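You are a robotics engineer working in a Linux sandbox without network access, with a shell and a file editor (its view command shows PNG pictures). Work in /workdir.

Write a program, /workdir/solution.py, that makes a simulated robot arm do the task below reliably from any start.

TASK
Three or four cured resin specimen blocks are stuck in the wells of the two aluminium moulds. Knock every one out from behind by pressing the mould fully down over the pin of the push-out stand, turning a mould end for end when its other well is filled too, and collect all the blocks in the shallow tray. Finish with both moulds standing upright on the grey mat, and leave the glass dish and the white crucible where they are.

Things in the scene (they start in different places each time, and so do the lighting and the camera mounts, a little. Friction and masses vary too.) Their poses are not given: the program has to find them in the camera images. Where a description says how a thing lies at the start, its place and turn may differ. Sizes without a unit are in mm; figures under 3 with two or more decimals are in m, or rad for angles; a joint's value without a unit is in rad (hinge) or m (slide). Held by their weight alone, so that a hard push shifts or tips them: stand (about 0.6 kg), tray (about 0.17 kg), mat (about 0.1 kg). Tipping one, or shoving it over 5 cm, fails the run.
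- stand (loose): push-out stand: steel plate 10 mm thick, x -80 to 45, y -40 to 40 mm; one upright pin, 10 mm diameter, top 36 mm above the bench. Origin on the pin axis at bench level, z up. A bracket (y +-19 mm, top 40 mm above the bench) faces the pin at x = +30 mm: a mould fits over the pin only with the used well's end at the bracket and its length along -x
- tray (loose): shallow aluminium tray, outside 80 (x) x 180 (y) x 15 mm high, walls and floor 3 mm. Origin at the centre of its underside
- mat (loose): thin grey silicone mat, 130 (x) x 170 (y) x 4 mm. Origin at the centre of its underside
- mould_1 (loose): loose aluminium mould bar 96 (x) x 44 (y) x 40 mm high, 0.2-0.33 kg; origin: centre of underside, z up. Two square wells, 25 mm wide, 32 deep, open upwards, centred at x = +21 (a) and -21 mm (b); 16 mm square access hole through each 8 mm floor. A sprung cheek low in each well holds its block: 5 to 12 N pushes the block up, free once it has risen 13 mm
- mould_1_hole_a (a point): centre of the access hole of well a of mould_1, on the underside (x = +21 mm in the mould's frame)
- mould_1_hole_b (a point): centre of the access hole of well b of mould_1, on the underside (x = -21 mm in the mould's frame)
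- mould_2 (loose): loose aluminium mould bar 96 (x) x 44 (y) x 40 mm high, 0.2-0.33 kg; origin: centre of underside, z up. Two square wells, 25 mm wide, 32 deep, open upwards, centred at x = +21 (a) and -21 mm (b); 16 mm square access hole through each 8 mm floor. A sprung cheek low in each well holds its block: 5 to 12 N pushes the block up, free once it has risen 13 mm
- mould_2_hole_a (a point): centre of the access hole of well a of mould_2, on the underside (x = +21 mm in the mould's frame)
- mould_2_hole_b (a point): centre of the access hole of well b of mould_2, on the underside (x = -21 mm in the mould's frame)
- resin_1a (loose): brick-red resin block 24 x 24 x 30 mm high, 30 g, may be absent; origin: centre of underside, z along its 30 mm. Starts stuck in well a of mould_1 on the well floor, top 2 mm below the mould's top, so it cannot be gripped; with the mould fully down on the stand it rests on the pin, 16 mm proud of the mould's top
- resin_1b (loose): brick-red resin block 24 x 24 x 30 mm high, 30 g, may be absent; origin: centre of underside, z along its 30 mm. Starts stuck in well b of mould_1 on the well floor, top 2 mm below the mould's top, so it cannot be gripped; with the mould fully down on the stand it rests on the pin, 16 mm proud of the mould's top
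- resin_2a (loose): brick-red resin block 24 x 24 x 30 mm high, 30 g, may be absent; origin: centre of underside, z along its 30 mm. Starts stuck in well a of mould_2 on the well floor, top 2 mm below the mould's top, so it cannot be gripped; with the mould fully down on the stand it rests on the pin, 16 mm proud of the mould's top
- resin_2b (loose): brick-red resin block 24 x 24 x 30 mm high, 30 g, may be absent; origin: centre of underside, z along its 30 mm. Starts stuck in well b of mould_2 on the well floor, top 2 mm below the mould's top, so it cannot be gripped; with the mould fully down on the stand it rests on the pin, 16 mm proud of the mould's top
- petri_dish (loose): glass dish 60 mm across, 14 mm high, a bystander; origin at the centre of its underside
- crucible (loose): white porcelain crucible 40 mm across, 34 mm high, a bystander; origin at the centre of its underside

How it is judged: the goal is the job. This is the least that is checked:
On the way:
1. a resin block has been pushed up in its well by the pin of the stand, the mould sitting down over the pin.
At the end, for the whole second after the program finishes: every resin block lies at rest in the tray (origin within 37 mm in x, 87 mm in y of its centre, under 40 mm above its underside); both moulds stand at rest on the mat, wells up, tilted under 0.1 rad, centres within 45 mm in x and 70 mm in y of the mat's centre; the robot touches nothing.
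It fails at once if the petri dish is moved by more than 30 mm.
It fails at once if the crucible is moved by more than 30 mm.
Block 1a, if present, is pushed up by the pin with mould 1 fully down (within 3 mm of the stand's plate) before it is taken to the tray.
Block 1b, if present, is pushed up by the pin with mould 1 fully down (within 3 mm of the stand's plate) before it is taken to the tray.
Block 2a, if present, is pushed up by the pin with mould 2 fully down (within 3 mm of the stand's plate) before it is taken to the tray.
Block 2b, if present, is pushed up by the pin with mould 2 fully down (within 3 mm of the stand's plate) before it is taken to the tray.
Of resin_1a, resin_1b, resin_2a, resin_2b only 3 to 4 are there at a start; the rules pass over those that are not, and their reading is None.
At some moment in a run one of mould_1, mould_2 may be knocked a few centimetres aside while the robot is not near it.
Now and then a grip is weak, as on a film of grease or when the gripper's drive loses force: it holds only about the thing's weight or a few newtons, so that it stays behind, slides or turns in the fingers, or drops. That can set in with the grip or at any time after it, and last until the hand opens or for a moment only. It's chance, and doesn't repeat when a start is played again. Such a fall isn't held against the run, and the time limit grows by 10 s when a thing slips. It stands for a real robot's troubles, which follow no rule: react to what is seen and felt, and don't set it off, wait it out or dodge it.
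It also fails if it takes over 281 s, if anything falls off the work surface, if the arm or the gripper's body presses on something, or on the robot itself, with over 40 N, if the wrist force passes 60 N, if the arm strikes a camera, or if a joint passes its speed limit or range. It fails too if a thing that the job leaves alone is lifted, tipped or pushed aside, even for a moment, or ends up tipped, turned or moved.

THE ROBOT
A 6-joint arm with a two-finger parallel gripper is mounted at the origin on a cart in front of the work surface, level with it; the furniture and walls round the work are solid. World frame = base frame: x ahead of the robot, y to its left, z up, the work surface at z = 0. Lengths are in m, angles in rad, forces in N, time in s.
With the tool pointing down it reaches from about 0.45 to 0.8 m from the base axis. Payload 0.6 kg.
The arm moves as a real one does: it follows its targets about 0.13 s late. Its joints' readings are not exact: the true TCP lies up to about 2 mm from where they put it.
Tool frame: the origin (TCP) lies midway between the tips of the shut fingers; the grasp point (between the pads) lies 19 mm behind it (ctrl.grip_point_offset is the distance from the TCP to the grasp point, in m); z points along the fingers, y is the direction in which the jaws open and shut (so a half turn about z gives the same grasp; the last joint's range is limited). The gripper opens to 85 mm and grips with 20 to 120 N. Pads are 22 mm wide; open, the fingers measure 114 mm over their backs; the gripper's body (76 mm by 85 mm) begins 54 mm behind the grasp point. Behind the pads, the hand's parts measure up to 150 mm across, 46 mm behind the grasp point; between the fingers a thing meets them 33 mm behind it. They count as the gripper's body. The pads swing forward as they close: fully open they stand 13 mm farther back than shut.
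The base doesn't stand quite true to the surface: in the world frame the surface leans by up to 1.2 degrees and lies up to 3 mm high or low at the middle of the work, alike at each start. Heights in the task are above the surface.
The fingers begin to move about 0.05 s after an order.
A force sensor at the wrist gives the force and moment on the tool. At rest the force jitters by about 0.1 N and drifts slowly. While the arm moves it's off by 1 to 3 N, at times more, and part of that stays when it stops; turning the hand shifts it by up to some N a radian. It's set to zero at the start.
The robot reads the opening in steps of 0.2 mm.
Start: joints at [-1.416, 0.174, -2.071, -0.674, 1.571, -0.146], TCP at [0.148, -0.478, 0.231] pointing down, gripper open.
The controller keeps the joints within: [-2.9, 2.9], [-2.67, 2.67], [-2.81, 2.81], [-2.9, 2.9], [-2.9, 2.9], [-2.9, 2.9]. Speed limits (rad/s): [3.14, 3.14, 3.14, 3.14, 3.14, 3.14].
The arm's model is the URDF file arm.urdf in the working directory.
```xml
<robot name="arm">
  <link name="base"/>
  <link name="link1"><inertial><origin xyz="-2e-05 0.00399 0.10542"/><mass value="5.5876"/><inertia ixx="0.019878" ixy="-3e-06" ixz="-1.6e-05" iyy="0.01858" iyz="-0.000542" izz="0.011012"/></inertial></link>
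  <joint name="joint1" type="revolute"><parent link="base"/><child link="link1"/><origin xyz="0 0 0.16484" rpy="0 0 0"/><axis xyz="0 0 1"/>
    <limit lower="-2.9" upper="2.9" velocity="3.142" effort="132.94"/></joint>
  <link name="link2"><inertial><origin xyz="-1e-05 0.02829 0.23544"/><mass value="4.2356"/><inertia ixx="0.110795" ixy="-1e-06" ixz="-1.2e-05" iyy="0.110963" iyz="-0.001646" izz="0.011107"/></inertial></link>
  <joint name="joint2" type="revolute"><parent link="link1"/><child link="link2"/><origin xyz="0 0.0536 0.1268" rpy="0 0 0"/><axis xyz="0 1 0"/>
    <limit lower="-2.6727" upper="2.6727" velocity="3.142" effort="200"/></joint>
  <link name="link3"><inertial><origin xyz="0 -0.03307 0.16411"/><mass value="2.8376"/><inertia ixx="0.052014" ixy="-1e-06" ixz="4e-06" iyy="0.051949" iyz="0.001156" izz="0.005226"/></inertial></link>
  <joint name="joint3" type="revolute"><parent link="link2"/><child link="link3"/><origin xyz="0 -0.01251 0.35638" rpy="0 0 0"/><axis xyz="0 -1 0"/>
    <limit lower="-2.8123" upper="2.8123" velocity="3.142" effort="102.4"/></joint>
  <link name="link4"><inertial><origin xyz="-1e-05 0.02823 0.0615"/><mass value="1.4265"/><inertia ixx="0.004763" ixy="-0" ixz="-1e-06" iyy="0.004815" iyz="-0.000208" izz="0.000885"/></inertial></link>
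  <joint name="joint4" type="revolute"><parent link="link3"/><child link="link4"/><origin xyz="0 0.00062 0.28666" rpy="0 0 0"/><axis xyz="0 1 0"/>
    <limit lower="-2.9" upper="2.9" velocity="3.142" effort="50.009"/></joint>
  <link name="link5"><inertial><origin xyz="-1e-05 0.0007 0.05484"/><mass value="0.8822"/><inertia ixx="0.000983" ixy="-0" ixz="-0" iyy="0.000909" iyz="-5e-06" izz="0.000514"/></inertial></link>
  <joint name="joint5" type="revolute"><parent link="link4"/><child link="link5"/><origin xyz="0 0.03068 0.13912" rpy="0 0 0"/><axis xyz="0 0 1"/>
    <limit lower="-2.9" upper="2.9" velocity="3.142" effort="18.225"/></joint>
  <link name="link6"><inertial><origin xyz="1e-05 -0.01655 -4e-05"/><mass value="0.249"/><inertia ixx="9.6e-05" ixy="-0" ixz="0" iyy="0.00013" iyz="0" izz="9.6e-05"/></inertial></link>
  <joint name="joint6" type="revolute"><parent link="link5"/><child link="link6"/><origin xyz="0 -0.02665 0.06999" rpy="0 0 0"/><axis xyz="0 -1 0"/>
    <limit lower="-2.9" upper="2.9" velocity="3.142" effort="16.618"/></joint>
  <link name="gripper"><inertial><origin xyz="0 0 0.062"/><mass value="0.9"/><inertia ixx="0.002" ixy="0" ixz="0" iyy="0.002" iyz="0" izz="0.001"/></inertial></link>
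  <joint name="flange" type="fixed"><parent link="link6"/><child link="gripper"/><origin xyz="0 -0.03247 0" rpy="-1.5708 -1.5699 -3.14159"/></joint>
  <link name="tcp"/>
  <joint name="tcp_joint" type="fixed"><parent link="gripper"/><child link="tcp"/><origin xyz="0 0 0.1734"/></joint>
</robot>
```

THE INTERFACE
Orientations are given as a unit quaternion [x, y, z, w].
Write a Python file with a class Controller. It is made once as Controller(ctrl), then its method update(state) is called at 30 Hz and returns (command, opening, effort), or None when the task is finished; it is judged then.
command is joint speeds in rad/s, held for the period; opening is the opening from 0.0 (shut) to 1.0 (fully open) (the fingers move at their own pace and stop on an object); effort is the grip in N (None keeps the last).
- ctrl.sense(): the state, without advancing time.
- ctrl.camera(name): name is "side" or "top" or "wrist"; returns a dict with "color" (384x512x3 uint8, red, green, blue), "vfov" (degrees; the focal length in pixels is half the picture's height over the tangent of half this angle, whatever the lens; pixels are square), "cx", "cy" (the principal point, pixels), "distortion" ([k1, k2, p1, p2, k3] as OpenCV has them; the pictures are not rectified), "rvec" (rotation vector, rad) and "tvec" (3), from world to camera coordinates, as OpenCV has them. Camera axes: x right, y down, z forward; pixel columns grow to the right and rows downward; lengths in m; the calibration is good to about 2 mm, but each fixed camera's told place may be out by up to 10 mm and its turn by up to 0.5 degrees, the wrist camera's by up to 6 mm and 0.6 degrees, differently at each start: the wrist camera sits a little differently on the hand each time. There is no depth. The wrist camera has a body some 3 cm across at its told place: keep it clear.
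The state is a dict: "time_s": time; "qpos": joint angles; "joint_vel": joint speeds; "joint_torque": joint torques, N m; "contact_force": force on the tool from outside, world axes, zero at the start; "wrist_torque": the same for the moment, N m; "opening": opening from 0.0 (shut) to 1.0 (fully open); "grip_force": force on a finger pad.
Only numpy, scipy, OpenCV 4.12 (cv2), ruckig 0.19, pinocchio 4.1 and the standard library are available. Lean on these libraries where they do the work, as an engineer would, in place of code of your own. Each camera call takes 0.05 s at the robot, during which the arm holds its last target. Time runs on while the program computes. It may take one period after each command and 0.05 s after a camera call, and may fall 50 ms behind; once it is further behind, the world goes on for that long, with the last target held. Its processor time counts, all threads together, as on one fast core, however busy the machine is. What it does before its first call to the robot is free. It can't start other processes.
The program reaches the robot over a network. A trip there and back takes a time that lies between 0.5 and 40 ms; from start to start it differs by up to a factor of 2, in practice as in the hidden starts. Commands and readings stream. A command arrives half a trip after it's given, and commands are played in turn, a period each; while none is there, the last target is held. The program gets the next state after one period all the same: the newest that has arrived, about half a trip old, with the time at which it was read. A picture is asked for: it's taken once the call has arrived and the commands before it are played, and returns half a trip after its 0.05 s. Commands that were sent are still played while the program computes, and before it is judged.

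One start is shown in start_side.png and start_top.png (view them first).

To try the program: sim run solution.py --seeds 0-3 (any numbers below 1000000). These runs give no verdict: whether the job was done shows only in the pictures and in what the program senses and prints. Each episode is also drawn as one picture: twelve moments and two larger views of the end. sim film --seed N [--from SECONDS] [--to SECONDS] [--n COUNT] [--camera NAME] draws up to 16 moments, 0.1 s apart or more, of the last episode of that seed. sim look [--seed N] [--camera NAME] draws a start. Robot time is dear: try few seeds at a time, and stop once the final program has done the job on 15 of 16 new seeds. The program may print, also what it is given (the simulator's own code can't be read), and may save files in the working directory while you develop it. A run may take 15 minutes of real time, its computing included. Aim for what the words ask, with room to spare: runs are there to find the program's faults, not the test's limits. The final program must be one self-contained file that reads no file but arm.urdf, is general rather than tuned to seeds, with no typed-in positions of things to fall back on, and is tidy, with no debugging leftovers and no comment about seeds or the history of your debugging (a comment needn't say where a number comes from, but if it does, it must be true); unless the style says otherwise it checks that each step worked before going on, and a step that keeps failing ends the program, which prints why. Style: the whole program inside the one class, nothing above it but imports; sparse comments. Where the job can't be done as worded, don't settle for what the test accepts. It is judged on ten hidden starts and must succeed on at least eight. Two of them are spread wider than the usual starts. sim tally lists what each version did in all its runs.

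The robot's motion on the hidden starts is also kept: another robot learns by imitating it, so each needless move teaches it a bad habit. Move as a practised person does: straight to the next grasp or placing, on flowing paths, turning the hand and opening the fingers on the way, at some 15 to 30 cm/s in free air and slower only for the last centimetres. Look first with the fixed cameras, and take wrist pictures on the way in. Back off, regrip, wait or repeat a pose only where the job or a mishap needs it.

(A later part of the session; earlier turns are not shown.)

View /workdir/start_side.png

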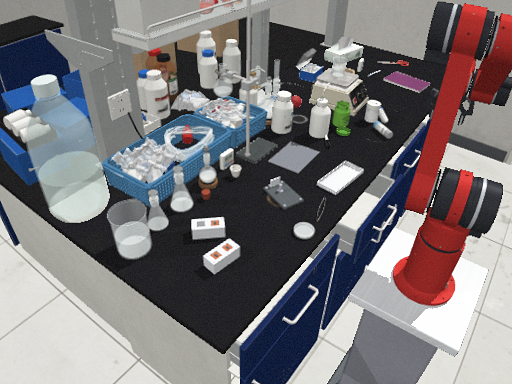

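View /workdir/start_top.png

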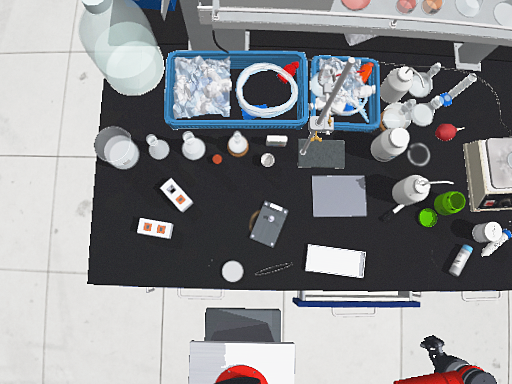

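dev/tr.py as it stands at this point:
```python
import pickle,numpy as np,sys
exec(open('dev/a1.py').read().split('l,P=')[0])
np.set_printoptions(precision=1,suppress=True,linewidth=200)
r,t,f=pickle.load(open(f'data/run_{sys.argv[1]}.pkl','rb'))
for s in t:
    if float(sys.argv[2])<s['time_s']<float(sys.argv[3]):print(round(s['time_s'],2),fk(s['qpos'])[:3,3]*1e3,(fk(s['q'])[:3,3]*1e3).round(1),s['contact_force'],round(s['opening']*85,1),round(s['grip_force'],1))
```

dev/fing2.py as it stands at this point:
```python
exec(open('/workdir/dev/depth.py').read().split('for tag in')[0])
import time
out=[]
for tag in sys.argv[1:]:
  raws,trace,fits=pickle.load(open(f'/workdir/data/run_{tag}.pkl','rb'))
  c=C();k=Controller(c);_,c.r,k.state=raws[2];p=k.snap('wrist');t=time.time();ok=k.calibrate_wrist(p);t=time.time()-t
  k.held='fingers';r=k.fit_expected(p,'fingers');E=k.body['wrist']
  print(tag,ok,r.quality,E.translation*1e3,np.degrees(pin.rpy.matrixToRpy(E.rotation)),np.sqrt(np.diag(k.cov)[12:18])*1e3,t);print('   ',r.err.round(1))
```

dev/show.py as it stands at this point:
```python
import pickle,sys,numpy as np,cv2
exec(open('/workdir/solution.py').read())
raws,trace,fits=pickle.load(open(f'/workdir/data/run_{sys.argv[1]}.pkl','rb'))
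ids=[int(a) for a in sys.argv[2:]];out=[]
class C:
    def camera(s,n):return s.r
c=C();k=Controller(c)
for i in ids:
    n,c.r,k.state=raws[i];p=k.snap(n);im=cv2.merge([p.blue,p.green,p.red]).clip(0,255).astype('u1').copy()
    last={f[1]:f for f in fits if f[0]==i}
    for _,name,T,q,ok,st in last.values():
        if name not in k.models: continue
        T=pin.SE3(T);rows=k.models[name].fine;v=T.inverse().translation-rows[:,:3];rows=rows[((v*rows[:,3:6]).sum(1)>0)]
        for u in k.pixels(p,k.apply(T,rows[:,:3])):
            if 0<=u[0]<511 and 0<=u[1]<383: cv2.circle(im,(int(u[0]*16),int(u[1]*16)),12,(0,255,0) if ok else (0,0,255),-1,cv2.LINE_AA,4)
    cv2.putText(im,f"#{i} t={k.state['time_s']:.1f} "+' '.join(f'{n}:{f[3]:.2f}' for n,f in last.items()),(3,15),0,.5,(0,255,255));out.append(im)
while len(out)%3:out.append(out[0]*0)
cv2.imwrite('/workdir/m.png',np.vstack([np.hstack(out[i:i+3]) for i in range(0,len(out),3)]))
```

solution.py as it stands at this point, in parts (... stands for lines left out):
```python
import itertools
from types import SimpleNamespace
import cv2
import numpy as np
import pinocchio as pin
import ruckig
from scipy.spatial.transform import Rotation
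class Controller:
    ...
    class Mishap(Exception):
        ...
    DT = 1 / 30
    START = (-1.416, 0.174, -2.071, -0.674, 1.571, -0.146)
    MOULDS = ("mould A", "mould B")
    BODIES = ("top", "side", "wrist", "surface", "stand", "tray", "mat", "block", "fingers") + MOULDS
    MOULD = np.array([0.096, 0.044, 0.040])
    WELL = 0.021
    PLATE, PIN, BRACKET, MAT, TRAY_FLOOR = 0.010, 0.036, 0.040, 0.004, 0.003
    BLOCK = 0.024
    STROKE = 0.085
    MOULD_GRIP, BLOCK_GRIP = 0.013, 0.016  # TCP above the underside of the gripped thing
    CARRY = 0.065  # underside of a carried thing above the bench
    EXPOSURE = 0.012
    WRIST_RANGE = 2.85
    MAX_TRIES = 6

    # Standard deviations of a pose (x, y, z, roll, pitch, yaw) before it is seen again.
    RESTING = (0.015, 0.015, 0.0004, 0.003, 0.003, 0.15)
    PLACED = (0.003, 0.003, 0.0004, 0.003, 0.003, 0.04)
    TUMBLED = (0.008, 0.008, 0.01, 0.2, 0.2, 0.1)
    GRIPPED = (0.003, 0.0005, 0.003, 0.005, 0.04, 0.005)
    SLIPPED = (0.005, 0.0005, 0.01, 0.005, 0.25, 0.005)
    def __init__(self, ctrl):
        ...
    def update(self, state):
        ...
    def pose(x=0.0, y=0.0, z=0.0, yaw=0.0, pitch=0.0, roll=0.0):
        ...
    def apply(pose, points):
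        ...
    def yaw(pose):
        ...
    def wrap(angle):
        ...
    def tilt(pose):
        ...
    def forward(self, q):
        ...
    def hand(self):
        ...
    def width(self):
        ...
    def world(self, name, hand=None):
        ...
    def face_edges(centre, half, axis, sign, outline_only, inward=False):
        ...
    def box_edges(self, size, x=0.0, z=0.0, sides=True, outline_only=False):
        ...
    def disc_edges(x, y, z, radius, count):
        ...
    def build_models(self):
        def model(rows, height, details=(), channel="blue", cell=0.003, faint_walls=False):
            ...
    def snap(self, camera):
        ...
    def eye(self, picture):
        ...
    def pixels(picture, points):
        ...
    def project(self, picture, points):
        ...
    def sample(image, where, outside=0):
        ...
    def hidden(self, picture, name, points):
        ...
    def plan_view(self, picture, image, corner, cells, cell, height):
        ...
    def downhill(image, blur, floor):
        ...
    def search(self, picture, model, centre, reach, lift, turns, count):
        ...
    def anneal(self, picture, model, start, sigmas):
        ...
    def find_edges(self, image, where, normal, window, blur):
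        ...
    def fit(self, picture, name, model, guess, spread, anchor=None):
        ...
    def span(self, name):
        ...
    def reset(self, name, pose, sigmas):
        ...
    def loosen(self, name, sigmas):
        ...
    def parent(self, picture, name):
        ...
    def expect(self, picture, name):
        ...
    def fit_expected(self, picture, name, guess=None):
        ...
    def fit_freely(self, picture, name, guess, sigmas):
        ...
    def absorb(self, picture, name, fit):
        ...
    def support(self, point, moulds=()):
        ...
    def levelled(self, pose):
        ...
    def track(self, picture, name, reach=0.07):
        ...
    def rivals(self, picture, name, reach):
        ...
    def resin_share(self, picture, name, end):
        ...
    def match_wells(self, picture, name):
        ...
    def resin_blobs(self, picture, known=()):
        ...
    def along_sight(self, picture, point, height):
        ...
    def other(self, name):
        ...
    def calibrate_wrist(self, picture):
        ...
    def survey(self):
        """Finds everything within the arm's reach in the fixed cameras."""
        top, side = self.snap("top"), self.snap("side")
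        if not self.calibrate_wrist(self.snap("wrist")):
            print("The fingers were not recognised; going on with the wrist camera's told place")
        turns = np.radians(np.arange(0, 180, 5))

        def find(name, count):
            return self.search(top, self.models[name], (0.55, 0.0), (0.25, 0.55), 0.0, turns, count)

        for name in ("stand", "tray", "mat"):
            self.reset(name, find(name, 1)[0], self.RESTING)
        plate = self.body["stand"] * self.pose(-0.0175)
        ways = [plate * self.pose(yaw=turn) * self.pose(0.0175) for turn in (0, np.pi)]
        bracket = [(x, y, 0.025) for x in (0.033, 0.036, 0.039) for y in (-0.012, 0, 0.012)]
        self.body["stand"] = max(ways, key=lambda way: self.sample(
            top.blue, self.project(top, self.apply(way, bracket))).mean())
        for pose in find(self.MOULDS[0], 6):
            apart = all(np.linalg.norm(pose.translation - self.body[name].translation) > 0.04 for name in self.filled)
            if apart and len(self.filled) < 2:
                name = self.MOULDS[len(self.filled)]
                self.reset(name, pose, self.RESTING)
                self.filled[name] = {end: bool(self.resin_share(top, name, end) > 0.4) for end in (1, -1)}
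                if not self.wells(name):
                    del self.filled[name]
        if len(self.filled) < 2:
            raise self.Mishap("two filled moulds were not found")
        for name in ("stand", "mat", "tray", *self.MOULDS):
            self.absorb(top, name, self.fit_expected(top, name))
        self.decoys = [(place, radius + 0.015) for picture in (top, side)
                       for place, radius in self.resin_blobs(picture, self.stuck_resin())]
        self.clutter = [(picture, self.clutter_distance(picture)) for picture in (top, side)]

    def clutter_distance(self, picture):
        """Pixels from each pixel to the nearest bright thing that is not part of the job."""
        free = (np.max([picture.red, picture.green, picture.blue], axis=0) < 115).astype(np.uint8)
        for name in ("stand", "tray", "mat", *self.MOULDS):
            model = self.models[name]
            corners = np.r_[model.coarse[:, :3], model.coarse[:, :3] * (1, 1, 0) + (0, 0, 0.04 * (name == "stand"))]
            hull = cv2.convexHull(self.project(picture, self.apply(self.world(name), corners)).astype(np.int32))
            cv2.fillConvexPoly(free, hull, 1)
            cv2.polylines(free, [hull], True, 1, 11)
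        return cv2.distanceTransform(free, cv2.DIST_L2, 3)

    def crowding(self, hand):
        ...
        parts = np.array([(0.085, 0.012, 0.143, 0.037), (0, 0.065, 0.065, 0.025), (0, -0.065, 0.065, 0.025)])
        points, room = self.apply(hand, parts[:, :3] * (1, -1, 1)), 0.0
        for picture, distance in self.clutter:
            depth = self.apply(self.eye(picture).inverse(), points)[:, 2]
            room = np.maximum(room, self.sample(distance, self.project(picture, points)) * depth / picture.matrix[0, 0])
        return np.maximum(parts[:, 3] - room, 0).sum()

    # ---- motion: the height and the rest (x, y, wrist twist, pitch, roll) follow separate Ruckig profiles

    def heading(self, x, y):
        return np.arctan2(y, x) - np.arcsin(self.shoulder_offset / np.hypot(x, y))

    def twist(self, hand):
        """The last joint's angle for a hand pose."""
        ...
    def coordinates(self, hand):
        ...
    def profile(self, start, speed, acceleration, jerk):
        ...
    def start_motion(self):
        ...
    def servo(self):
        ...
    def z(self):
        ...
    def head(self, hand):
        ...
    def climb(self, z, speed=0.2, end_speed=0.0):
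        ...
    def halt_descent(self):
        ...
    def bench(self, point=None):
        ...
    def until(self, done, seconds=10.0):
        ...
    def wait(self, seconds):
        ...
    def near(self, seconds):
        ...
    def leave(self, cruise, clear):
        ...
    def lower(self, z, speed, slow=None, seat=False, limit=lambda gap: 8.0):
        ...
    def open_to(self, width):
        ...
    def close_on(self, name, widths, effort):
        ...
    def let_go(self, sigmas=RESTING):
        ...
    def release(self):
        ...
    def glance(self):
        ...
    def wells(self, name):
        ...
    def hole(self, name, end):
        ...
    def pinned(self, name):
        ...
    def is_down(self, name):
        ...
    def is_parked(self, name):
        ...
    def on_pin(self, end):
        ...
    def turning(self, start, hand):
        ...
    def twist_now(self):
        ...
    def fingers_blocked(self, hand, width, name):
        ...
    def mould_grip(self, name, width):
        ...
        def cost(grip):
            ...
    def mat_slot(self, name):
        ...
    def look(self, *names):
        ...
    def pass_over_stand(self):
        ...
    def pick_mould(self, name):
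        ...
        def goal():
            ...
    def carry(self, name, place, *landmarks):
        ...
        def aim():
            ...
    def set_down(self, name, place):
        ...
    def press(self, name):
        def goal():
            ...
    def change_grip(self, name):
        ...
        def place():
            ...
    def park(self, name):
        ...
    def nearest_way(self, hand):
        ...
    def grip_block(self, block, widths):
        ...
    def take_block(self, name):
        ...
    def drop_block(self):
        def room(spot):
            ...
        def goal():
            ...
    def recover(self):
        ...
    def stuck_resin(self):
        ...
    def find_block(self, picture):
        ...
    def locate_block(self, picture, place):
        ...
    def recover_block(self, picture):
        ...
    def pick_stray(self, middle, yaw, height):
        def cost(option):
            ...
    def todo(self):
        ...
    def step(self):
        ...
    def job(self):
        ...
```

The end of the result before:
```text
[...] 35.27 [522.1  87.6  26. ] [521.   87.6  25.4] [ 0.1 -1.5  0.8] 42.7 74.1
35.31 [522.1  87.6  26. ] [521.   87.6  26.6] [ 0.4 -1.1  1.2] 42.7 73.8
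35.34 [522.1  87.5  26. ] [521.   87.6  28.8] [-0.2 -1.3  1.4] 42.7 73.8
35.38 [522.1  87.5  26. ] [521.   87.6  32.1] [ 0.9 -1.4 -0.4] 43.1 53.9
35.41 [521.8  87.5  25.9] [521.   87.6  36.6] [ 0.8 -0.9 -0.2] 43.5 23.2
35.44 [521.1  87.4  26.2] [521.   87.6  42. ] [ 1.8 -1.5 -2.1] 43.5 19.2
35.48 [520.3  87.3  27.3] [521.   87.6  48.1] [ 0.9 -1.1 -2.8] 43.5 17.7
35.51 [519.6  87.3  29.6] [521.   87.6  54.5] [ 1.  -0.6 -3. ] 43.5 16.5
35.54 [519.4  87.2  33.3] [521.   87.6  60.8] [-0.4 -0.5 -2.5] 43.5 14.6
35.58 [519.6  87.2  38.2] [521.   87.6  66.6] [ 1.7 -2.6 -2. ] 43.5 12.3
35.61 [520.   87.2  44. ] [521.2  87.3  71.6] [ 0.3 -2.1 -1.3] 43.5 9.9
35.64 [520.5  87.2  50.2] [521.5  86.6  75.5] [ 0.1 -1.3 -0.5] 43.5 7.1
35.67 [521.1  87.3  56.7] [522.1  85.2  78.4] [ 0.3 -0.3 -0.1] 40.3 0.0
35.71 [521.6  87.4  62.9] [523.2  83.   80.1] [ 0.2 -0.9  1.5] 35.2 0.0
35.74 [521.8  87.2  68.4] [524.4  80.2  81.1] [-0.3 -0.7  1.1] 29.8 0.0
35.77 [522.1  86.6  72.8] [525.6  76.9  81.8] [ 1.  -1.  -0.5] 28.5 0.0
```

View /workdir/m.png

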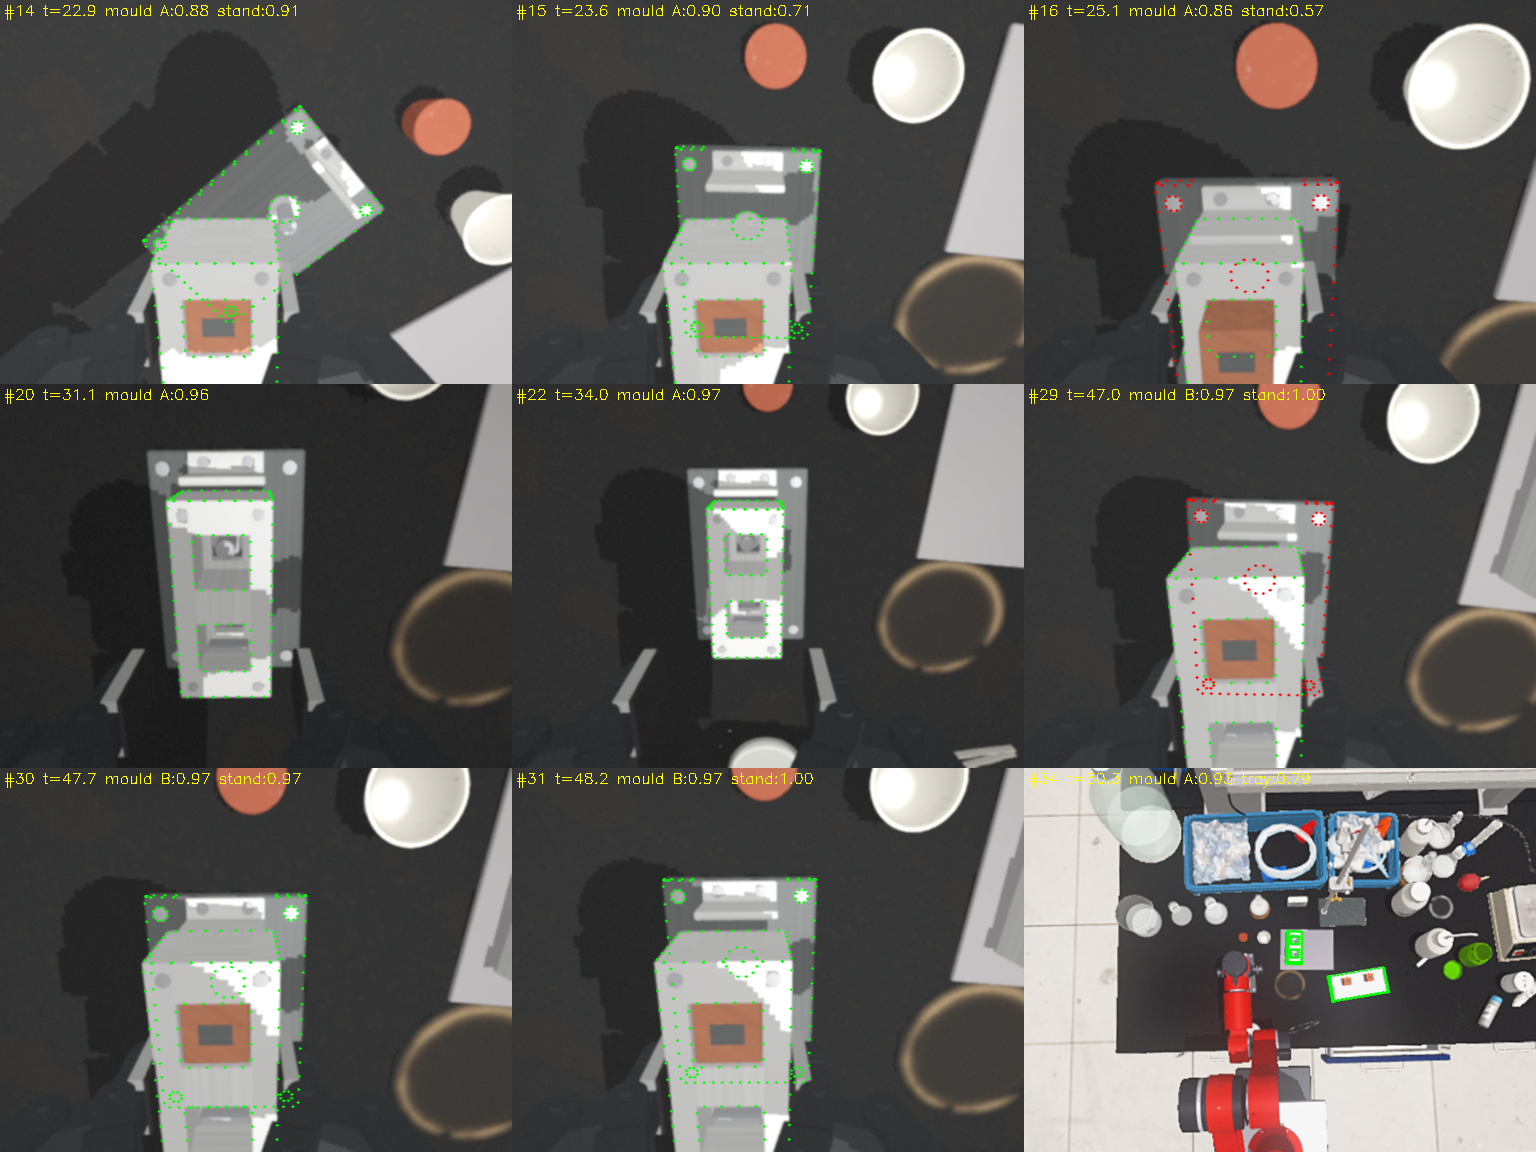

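```bash
cd /workdir; python dev/tr.py 2367 24.1 26.1;echo; python dev/tr.py 2363 25.1 27
```

```text
24.18 [566.2 -14.5  24.8] [565.5 -14.   24.9] [1.3 0.6 2.4] 42.7 73.5
24.22 [566.2 -14.5  24.8] [565.5 -14.   24.9] [1.6 0.4 1.7] 42.7 73.5
24.25 [566.1 -14.5  24.9] [565.5 -14.   24.9] [2.  0.3 0.9] 42.7 73.4
24.33 [565.3 -14.2  24.2] [565.5 -14.   24.9] [ 0.3  0.5 -0.3] 51.0 0.0
24.37 [565.5 -14.2  24.4] [565.8 -14.   25.3] [ 0.7  1.1 -0.2] 54.3 0.0
24.4 [565.8 -14.3  24.7] [566.5 -14.   26.5] [1.1 0.8 0.3] 54.7 0.0
24.43 [565.8 -14.4  24.9] [567.8 -13.9  28.7] [1.1 0.5 0.8] 54.7 0.0
24.47 [565.6 -14.3  24.9] [569.9 -13.9  31.9] [0.7 1.  0.5] 54.7 0.0
24.5 [565.3 -14.2  24.9] [572.5 -13.8  35.7] [0.6 1.1 0.2] 54.7 0.0
24.53 [565.3 -14.2  25.4] [575.4 -13.6  39.8] [ 0.4  0.7 -0.8] 54.7 0.0
24.57 [566.  -14.3  26.8] [578.3 -13.5  43.7] [ 0.3  0.5 -0.7] 54.7 0.0
24.6 [567.7 -14.4  29.3] [581.1 -13.4  47.1] [ 0.6  0.8 -0.5] 54.7 0.0
24.63 [570.3 -14.4  32.9] [583.5 -13.3  49.7] [-1.   0.9 -1.4] 54.7 0.0
24.67 [573.3 -14.3  37. ] [585.2 -13.3  51.1] [-1.4  0.5 -0.7] 54.7 0.0
24.7 [576.6 -14.3  41.1] [586.3 -13.2  51.8] [-0.2  0.  -0. ] 54.7 0.0
24.73 [579.7 -14.3  45. ] [586.8 -13.2  51.9] [-0.6  0.1  1. ] 54.7 0.0
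24.77 [582.5 -14.2  48.2] [586.9 -13.2  51.9] [1.  0.2 2.5] 54.7 0.0
24.8 [584.7 -14.2  50.6] [586.9 -13.2  51.9] [ 1.4 -0.3  1.6] 54.7 0.0
24.83 [586.2 -14.1  52. ] [586.9 -13.2  51.9] [ 1.4 -0.4  1.2] 54.7 0.0
24.87 [586.7 -14.   52.4] [586.9 -13.2  51.9] [ 1.3 -0.1  0.5] 54.7 0.0
24.9 [586.7 -13.9  52.1] [586.9 -13.2  51.9] [1.3 0.3 0.1] 53.4 0.0
24.93 [586.3 -13.7  51.7] [586.9 -13.2  51.9] [ 1.3 -0.2 -0.3] 48.8 0.0
24.97 [586.  -13.6  51.4] [586.9 -13.2  51.9] [ 0.6  0.1 -0.3] 44.0 0.1
25.0 [586.7 -13.7  52.2] [586.9 -13.2  51.9] [-1.2  3.   6.8] 39.0 3.5
25.03 [587.7 -13.8  53.2] [586.9 -13.2  51.9] [3.  1.6 1.7] 34.1 0.0
25.07 [588.  -14.9  53.3] [586.9 -13.2  51.9] [ 1.3 -5.6  7. ] 29.1 3.8
25.1 [588.4 -14.2  53.8] [586.9 -13.2  51.9] [ 1.9 -0.7  2.5] 24.1 0.7
25.13 [588.5 -14.2  53.8] [586.9 -13.2  51.9] [ 1.3 -0.9  6.4] 23.2 33.0
25.17 [588.5 -14.2  53.8] [586.9 -13.2  51.9] [ 1.1 -0.4  7.5] 23.2 33.6
25.2 [588.6 -14.2  53.8] [586.9 -13.2  51.9] [ 0.8 -0.2  7. ] 23.2 33.6
25.23 [588.5 -14.2  53.8] [586.9 -13.2  52. ] [ 1.1 -0.8  7.1] 23.2 33.3
25.27 [588.6 -14.2  53.8] [586.9 -13.2  52.4] [ 1.  -0.9  7.2] 23.2 33.4
25.3 [588.5 -14.2  53.8] [586.9 -13.2  53.6] [ 0.8 -0.3  7.1] 23.2 33.6
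25.33 [588.5 -14.2  53.8] [586.9 -13.2  55.8] [ 1.2 -1.   6.7] 23.2 33.3
25.37 [588.5 -14.2  53.8] [586.9 -13.2  59.1] [ 2.6 -1.   4.2] 23.2 32.6
25.4 [588.2 -14.1  53.9] [586.9 -13.2  63.3] [ 2.8 -1.   2.8] 23.2 32.3
25.43 [587.2 -13.9  53.9] [586.9 -13.2  68. ] [ 2.  -0.4  0. ] 23.2 31.6
25.47 [585.9 -13.5  54.3] [586.9 -13.2  72.9] [ 0.8  0.6 -1.8] 23.2 31.5
25.5 [584.8 -13.3  55.8] [586.9 -13.2  77.5] [-0.1 -0.5 -2.2] 23.2 31.5
25.53 [584.6 -13.2  59.1] [586.8 -13.5  81.5] [-1.  -0.7 -0.8] 23.2 31.5
25.57 [585.2 -13.3  63.9] [586.5 -14.2  84.6] [ 0.7  0.9 -0.5] 23.2 31.5
25.6 [585.8 -13.5  69.2] [586.  -15.6  86.5] [ 0.6  0.2 -0.1] 23.2 31.5
25.63 [586.2 -13.5  74.1] [585.1 -17.8  87.5] [1.6 0.1 0.3] 23.2 31.5
25.67 [586.5 -13.5  78.5] [583.9 -20.9  87.8] [ 0.6  1.6 -0.1] 23.2 31.5
25.7 [586.6 -13.7  82.2] [582.4 -24.9  87.8] [0.8 2.5 0.1] 23.2 31.5
25.73 [586.7 -14.7  85.2] [580.5 -29.8  87.8] [1.3 2.4 1. ] 23.2 31.5
25.77 [586.5 -16.6  87.3] [578.3 -35.6  87.8] [1.9 2.5 0.9] 23.2 31.5
25.8 [585.6 -19.5  88.4] [575.7 -42.2  87.8] [2.5 1.9 1.4] 23.2 31.5
25.83 [583.8 -23.1  88.5] [572.8 -49.8  87.8] [ 1.3  2.2 -0.2] 23.2 31.5
25.87 [581.3 -27.5  87.8] [569.6 -58.1  87.8] [1.2 1.8 0.5] 23.2 31.5
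25.9 [578.6 -32.8  87.1] [566.2 -67.   87.8] [ 0.3  1.7 -1. ] 23.2 31.5
25.93 [575.9 -39.   86.7] [562.6 -76.2  87.8] [ 1.6  1.7 -0.7] 23.2 31.5
25.97 [573.2 -46.2  86.7] [559.  -85.5  87.8] [ 0.4  1.3 -0.7] 23.2 31.5
26.0 [570.4 -54.   86.8] [555.4 -94.9  87.8] [-0.   0.6 -0.4] 23.2 31.5
26.03 [567.3 -62.5  87. ] [ 551.8 -104.2   87.8] [ 1.   0.5 -2.7] 23.2 31.5
26.07 [564.  -71.4  87. ] [ 548.2 -113.5   87.8] [ 1.4  1.6 -1.5] 23.2 31.5

25.12 [575.   91.   25.9] [573.9  91.3  26. ] [-0.9 -1.   4.3] 42.7 74.5
25.2 [575.3  91.   26. ] [573.9  91.3  26. ] [ 1.  -1.1  2.2] 42.7 74.4
25.23 [575.1  91.   26. ] [573.9  91.3  26. ] [ 1.1 -1.1  0.9] 42.7 74.2
25.27 [574.8  91.   26. ] [573.9  91.3  26. ] [ 0.9 -1.4  0.7] 42.7 74.2
25.35 [574.   91.1  25.4] [573.9  91.2  26. ] [-0.  -1.4 -0.7] 51.0 0.0
25.38 [574.   91.1  25.5] [573.6  91.1  26.5] [ 0.4 -1.3 -0.4] 54.3 0.0
25.42 [574.2  91.1  25.7] [573.   90.9  27.6] [ 0.3 -1.4  0. ] 54.7 0.0
25.45 [574.2  91.1  25.9] [572.3  90.8  29.9] [ 0.6 -1.4  0. ] 54.7 0.0
25.48 [574.  91.  26.] [571.7  90.6  33.1] [ 0.5 -1.4  0.2] 54.7 0.0
25.52 [573.5  90.9  26.3] [571.3  90.5  36.9] [ 0.9 -1.6  0.1] 54.7 0.0
25.55 [572.7  90.8  27.1] [571.3  90.4  41. ] [ 1.  -1.7 -1.8] 54.7 0.0
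25.58 [571.7  90.6  28.6] [571.3  90.4  45. ] [ 0.7 -1.2 -1.5] 54.7 0.0
25.62 [571.   90.4  31. ] [571.3  90.4  48.5] [ 0.9 -1.5 -0.9] 54.7 0.0
25.65 [570.8  90.3  34.4] [571.3  90.4  51.2] [ 0.2 -0.9 -1.5] 54.7 0.0
25.68 [571.   90.3  38.6] [571.3  90.4  52.8] [-0.6 -1.4 -0.6] 54.7 0.0
25.72 [571.6  90.2  43. ] [571.3  90.4  53.5] [-1.3 -2.1  0.3] 54.7 0.0
25.75 [572.3  90.2  47.3] [571.3  90.4  53.7] [-0.9 -2.   0.6] 54.7 0.0
25.78 [572.9  90.3  50.8] [571.3  90.4  53.7] [ 1.  -2.1  1.6] 54.7 0.0
25.82 [573.2  90.3  53.2] [571.3  90.4  53.7] [ 0.6 -0.9  1.6] 54.7 0.0
25.85 [573.1  90.3  54.5] [571.3  90.4  53.7] [ 1.4 -0.6  1.1] 54.7 0.0
25.88 [572.7  90.3  54.8] [571.3  90.4  53.7] [ 1.  -1.4  0.6] 53.4 0.0
25.92 [572.1  90.2  54.5] [571.3  90.4  53.7] [ 0.3 -1.5  0.4] 48.8 0.0
25.95 [571.5  90.2  54. ] [571.3  90.4  53.7] [ 0.8 -1.5 -0.2] 44.0 0.0
25.98 [571.1  90.2  53.6] [571.3  90.4  53.7] [ 0.5 -1.  -0.5] 39.0 0.0
26.02 [571.4  89.8  54. ] [571.3  90.4  53.7] [ 0.7 -2.5  1.4] 34.1 0.5
26.05 [572.   90.2  54.5] [571.3  90.4  53.7] [0.8 1.6 2.9] 29.1 0.9
26.08 [572.2  90.6  54.8] [571.3  90.4  53.7] [0.7 0.1 4.5] 24.1 3.5
26.12 [572.2  90.7  54.9] [571.3  90.4  53.7] [-0.2 -0.8  6. ] 23.0 34.9
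26.15 [572.2  90.6  54.9] [571.3  90.4  53.7] [0.2 0.3 5.5] 23.0 35.4
26.18 [572.3  90.5  54.9] [571.3  90.4  53.7] [-0.6 -0.7  7.8] 23.0 35.7
26.22 [572.3  90.5  54.9] [571.3  90.4  53.7] [ 0.5 -0.8  5.3] 23.0 34.7
26.25 [572.3  90.5  54.9] [571.3  90.4  54.2] [ 0.3 -1.   5.7] 23.0 34.9
26.28 [572.3  90.4  54.9] [571.3  90.4  55.3] [-0.1 -0.8  6.4] 23.0 35.2
26.32 [572.3  90.5  54.9] [571.3  90.4  57.6] [ 0.5 -1.1  5.4] 23.0 34.8
26.35 [572.2  90.5  55. ] [571.3  90.4  60.9] [ 2.  -0.9  3.2] 23.0 34.1
26.38 [571.9  90.3  55. ] [571.3  90.4  65. ] [ 2.5 -1.6  1.9] 23.0 33.2
26.42 [570.9  90.2  55. ] [571.3  90.4  69.7] [ 1.2 -1.4 -0.1] 23.0 32.6
26.45 [569.7  90.1  55.5] [571.3  90.4  74.5] [-0.1 -1.5 -1.7] 23.0 32.6
26.48 [568.8  90.2  57.4] [571.2  90.4  79. ] [-0.2 -1.8 -2.5] 23.0 32.6
26.52 [568.8  90.2  60.9] [571.   90.1  83. ] [-0.2 -2.  -1.7] 23.0 32.6
26.55 [569.4  90.1  65.7] [570.3  89.4  85.9] [ 1.6 -0.9 -0.6] 23.0 32.6
26.58 [570.   90.1  70.8] [569.2  88.   87.8] [ 1.  -2.7 -1.6] 23.0 32.6
26.62 [570.3  90.1  75.6] [568.   85.8  88.7] [ 1.8 -0.8 -0.8] 23.0 32.6
26.65 [570.4  90.   79.9] [566.7  82.7  88.9] [ 0.7 -0.3  0.6] 23.0 32.6
26.68 [570.6  89.6  83.8] [565.5  78.7  88.9] [ 2.  -1.   0.7] 23.0 32.6
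26.72 [570.5  88.5  86.9] [564.2  73.8  88.9] [ 2.  -1.4  1.2] 23.0 32.6
26.75 [569.8  86.6  88.9] [563.   68.   88.9] [ 0.9 -0.3  1.5] 23.0 32.6
26.78 [568.4  83.9  89.5] [561.7  61.4  88.9] [ 0.5 -0.5  1.3] 23.0 32.6
26.82 [566.5  80.4  89.3] [560.5  53.8  88.9] [ 1.  -0.7  0.1] 23.0 32.6
26.85 [564.6  76.   88.8] [559.2  45.4  88.9] [-0.2 -1.5 -1.8] 23.0 32.6
26.88 [563.   70.8  88.5] [558.   36.3  88.9] [ 0.7 -1.3 -1.5] 23.0 32.6
26.92 [561.7  64.7  88.5] [556.7  26.7  88.9] [ 0.5 -0.7 -0.2] 23.0 32.6
26.95 [560.6  57.7  88.7] [555.5  16.9  88.9] [ 0.8 -0.6 -1.2] 23.0 32.6
26.98 [559.5  49.9  88.8] [554.2   7.   88.9] [ 0.2 -0.6 -0.2] 23.0 32.6
```

```bash
cd /workdir; cat > dev/sysid.py <<'E'
import pickle,numpy as np
from scipy.optimize import least_squares
from scipy import signal
np.set_printoptions(precision=4,suppress=True)
for tag in (2363,2364,2367,1903):
  r,t,f=pickle.load(open(f'data/run_{tag}.pkl','rb'));t=[s for s in t if s['q'] is not None]
  T=np.array([s['time_s'] for s in t]);Q=np.array([s['qpos'] for s in t]);C=np.array([s['q'] for s in t])
  g=np.arange(T[0],T[-1],.004);out=[]
  Tk=np.c_[T[1:]-1/30,T[1:]].ravel()+np.tile([1e-5,0],len(T)-1)
  for j in (0,1,2,3):
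    u=np.interp(g,np.maximum.accumulate(Tk),np.c_[np.r_[C[0,j],C[:-2,j]],C[:-1,j]].ravel())
    def m(p):
        b,a,_=signal.cont2discrete(([1],[p[1]**2,p[0],1]),.004,'bilinear');y=signal.lfilter(b[0],a,u-u[0])+u[0]
        v=np.gradient(y,.004);return (np.interp(T-p[2],g,y-p[3]*np.tanh(v/.02))+p[4]-Q[:,j])[20:]
    s=least_squares(m,[.1,.05,.03,0,0],loss='soft_l1',f_scale=.001);print(tag,j,s.x,'lag %.4f'%(s.x[0]+s.x[2]),np.std(s.fun))
E
python dev/sysid.py
python - <<'E'
exec(open('/workdir/dev/ed.py').read())
between('    def clutter_distance(','    # ---- motion','''    def map_clutter(self, pictures):
        """For two heights, the distance to the nearest column that is unlike the dark bench all the way up."""
        standing, self.clutter = np.ones(self.GRID_CELLS[::-1], bool), {}
        masks = []
        for picture in pictures:
            bright = np.max([picture.red, picture.green, picture.blue], axis=0)
            bench = np.percentile(self.plan_view(picture, bright, (0.36, -0.4), (70, 200), self.GRID_CELL, 0.0), 40)
            masks.append(cv2.dilate(np.float32(bright > bench + 30), np.ones((3, 3), np.uint8)))
        for height in range(10, 130, 10):
            for picture, mask in zip(pictures, masks):
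                standing &= self.plan_view(picture, mask, self.GRID_CORNER, self.GRID_CELLS, self.GRID_CELL, height / 1000) > 0.5
            if height in (70, 120):
                self.clutter[height] = cv2.distanceTransform(np.uint8(~standing), cv2.DIST_L2, 3) * self.GRID_CELL

    def crowding(self, hand):
        """How far (m) the camera and the knuckles would come into the margin round the bench's tall clutter."""
        total = 0.0
        for x, y, height, margin in ((0.085, -0.012, 120, 0.035), (0, 0.065, 70, 0.022), (0, -0.065, 70, 0.022)):
            i, j = np.clip((self.apply(hand, (x, y, 0))[:2] - self.GRID_CORNER) / self.GRID_CELL + 0.5,
                           0, np.subtract(self.GRID_CELLS, 1)).astype(int)
            total += max(0.0, margin - self.clutter[height][j, i])
        return total

''')
rep('''        self.clutter = [(picture, self.clutter_distance(picture)) for picture in (top, side)]
''','''        self.map_clutter((top, side))
''')
rep('''            self.absorb(top, name, self.fit_expected(top, name))
''','''            self.absorb(top, name, self.fit_expected(top, name))
        for name in ("mat", "tray", "stand"):
            guess = self.search(side, self.models[name], self.body[name].translation, 0.035, 0.0, [self.yaw(self.body[name])], 1)[0]
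            self.absorb(side, name, self.fit_expected(side, name, self.parent(side, name) * guess))
''')
rep("    EXPOSURE =","    GRID_CORNER, GRID_CELLS, GRID_CELL = (0.3, -0.62), (140, 310), 0.004\n    EXPOSURE =")
save()
E
cat > dev/cl.py <<'E'
import pickle,sys,numpy as np,cv2
exec(open('/workdir/solution.py').read())
out=[]
for tag in sys.argv[1:]:
    raws,trace,fits=pickle.load(open(f'/workdir/data/run_{tag}.pkl','rb'))
    class C:
        def camera(s,n):return [r for r in raws if r[0]==n][0][1]
    k=Controller(C());k.state=raws[0][2];ab=k.absorb
    def f(p,n,fit):
        r=ab(p,n,fit)
        if p.camera=='side':print(tag,n,r,round(fit.quality,2),end=';')
        return r
    k.absorb=f;k.survey();print([((a*1e3).round(),round(b,3)) for a,b in k.decoys]);p=k.snap('top')
    im=np.dstack([k.plan_view(p,c,k.GRID_CORNER,k.GRID_CELLS,k.GRID_CELL,0) for c in(p.blue,p.green,p.red)]).clip(0,255).astype('u1')
    im[k.clutter[70]==0]=(0,200,255);im[k.clutter[120]==0]=(0,0,255)
    out.append(cv2.resize(im.transpose(1,0,2)[::-1,::-1],None,fx=2.5,fy=2.5))
cv2.imwrite('/workdir/m.png',np.vstack([np.hstack(out[i:i+2]) for i in range(0,len(out),2)]))
E
python dev/cl.py 1903 2363 2364 2367 2018 2013
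```

View /workdir/m.png

```text
2363 0 [ 0.0642  0.0376  0.0544  0.001  -0.0005] lag 0.1186 0.000678899774004022
2363 1 [ 0.0711  0.0435  0.0477  0.0004 -0.0006] lag 0.1188 0.001282254830205276
2363 2 [ 0.0623  0.0065  0.0624  0.0006 -0.0003] lag 0.1247 0.0012935523600982662
2363 3 [0.111  0.0595 0.0085 0.0006 0.0006] lag 0.1195 0.0012087234122606177
2364 0 [ 0.0562  0.0324  0.063   0.0004 -0.0004] lag 0.1192 0.0005507719989307346
2364 1 [ 0.0689  0.0417  0.0499  0.0003 -0.0005] lag 0.1188 0.0013454272730348345
2364 2 [ 0.0666  0.0199  0.056   0.0006 -0.0004] lag 0.1227 0.0013235945978296306
2364 3 [0.1054 0.0533 0.0152 0.0005 0.0007] lag 0.1206 0.0012781732682996794
2367 0 [ 0.0604  0.0373  0.057   0.0011 -0.0005] lag 0.1174 0.0007465036172963101
2367 1 [ 0.0696  0.0432  0.048   0.0007 -0.0004] lag 0.1176 0.0012395033634556409
2367 2 [ 0.0641  0.0206  0.0603  0.0003 -0.0005] lag 0.1244 0.001369388181911753
2367 3 [0.1158 0.0647 0.0027 0.0007 0.0007] lag 0.1185 0.0012850639378525239
1903 0 [ 0.0677  0.0361  0.0528  0.0007 -0.0004] lag 0.1204 0.0005993509672152998
1903 1 [ 0.0702  0.0388  0.051   0.0002 -0.0007] lag 0.1212 0.001428234198996778
1903 2 [ 0.0638 -0.0009  0.0634  0.0002 -0.0004] lag 0.1272 0.0013879695665753192
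1903 3 [0.1063 0.0549 0.0133 0.0007 0.0008] lag 0.1196 0.001520328694601209
1903 mat True 1.0;1903 tray True 0.81;1903 stand True 0.9;[(array([741.,  40.,  20.]), np.float64(0.03)), (array([684.,  84.,  20.]), np.float64(0.032)), (array([746.,  54.,  20.]), np.float64(0.044)), (array([678.,  83.,  20.]), np.float64(0.038))]
2363 mat True 0.96;2363 tray True 1.0;2363 stand True 0.92;[(array([ 511., -100.,   20.]), np.float64(0.023)), (array([551., -70.,  20.]), np.float64(0.024)), (array([548., -35.,  20.]), np.float64(0.023)), (array([732.,  25.,  20.]), np.float64(0.03)), (array([666.,  86.,  20.]), np.float64(0.031)), (array([731.,  57.,  20.]), np.float64(0.039)), (array([663.,  90.,  20.]), np.float64(0.037))]
2364 mat True 1.0;2364 tray True 0.73;2364 stand True 0.95;[(array([738.,  21.,  20.]), np.float64(0.032)), (array([697.,  59.,  20.]), np.float64(0.032)), (array([720.,  62.,  20.]), np.float64(0.05))]
2367 mat True 1.0;2367 tray True 1.0;2367 stand True 0.87;[(array([726.,  26.,  20.]), np.float64(0.032)), (array([733.,  87.,  20.]), np.float64(0.032)), (array([730.,  63.,  20.]), np.float64(0.042))]
2018 mat True 1.0;2018 tray True 0.98;2018 stand True 0.95;[(array([734.,  31.,  20.]), np.float64(0.025)), (array([696.,  65.,  20.]), np.float64(0.031)), (array([722.,  61.,  20.]), np.float64(0.05))]
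2013 mat True 1.0;2013 tray True 0.73;2013 stand True 0.95;[(array([738.,  21.,  20.]), np.float64(0.032)), (array([697.,  59.,  20.]), np.float64(0.032)), (array([720.,  62.,  20.]), np.float64(0.05))]
```

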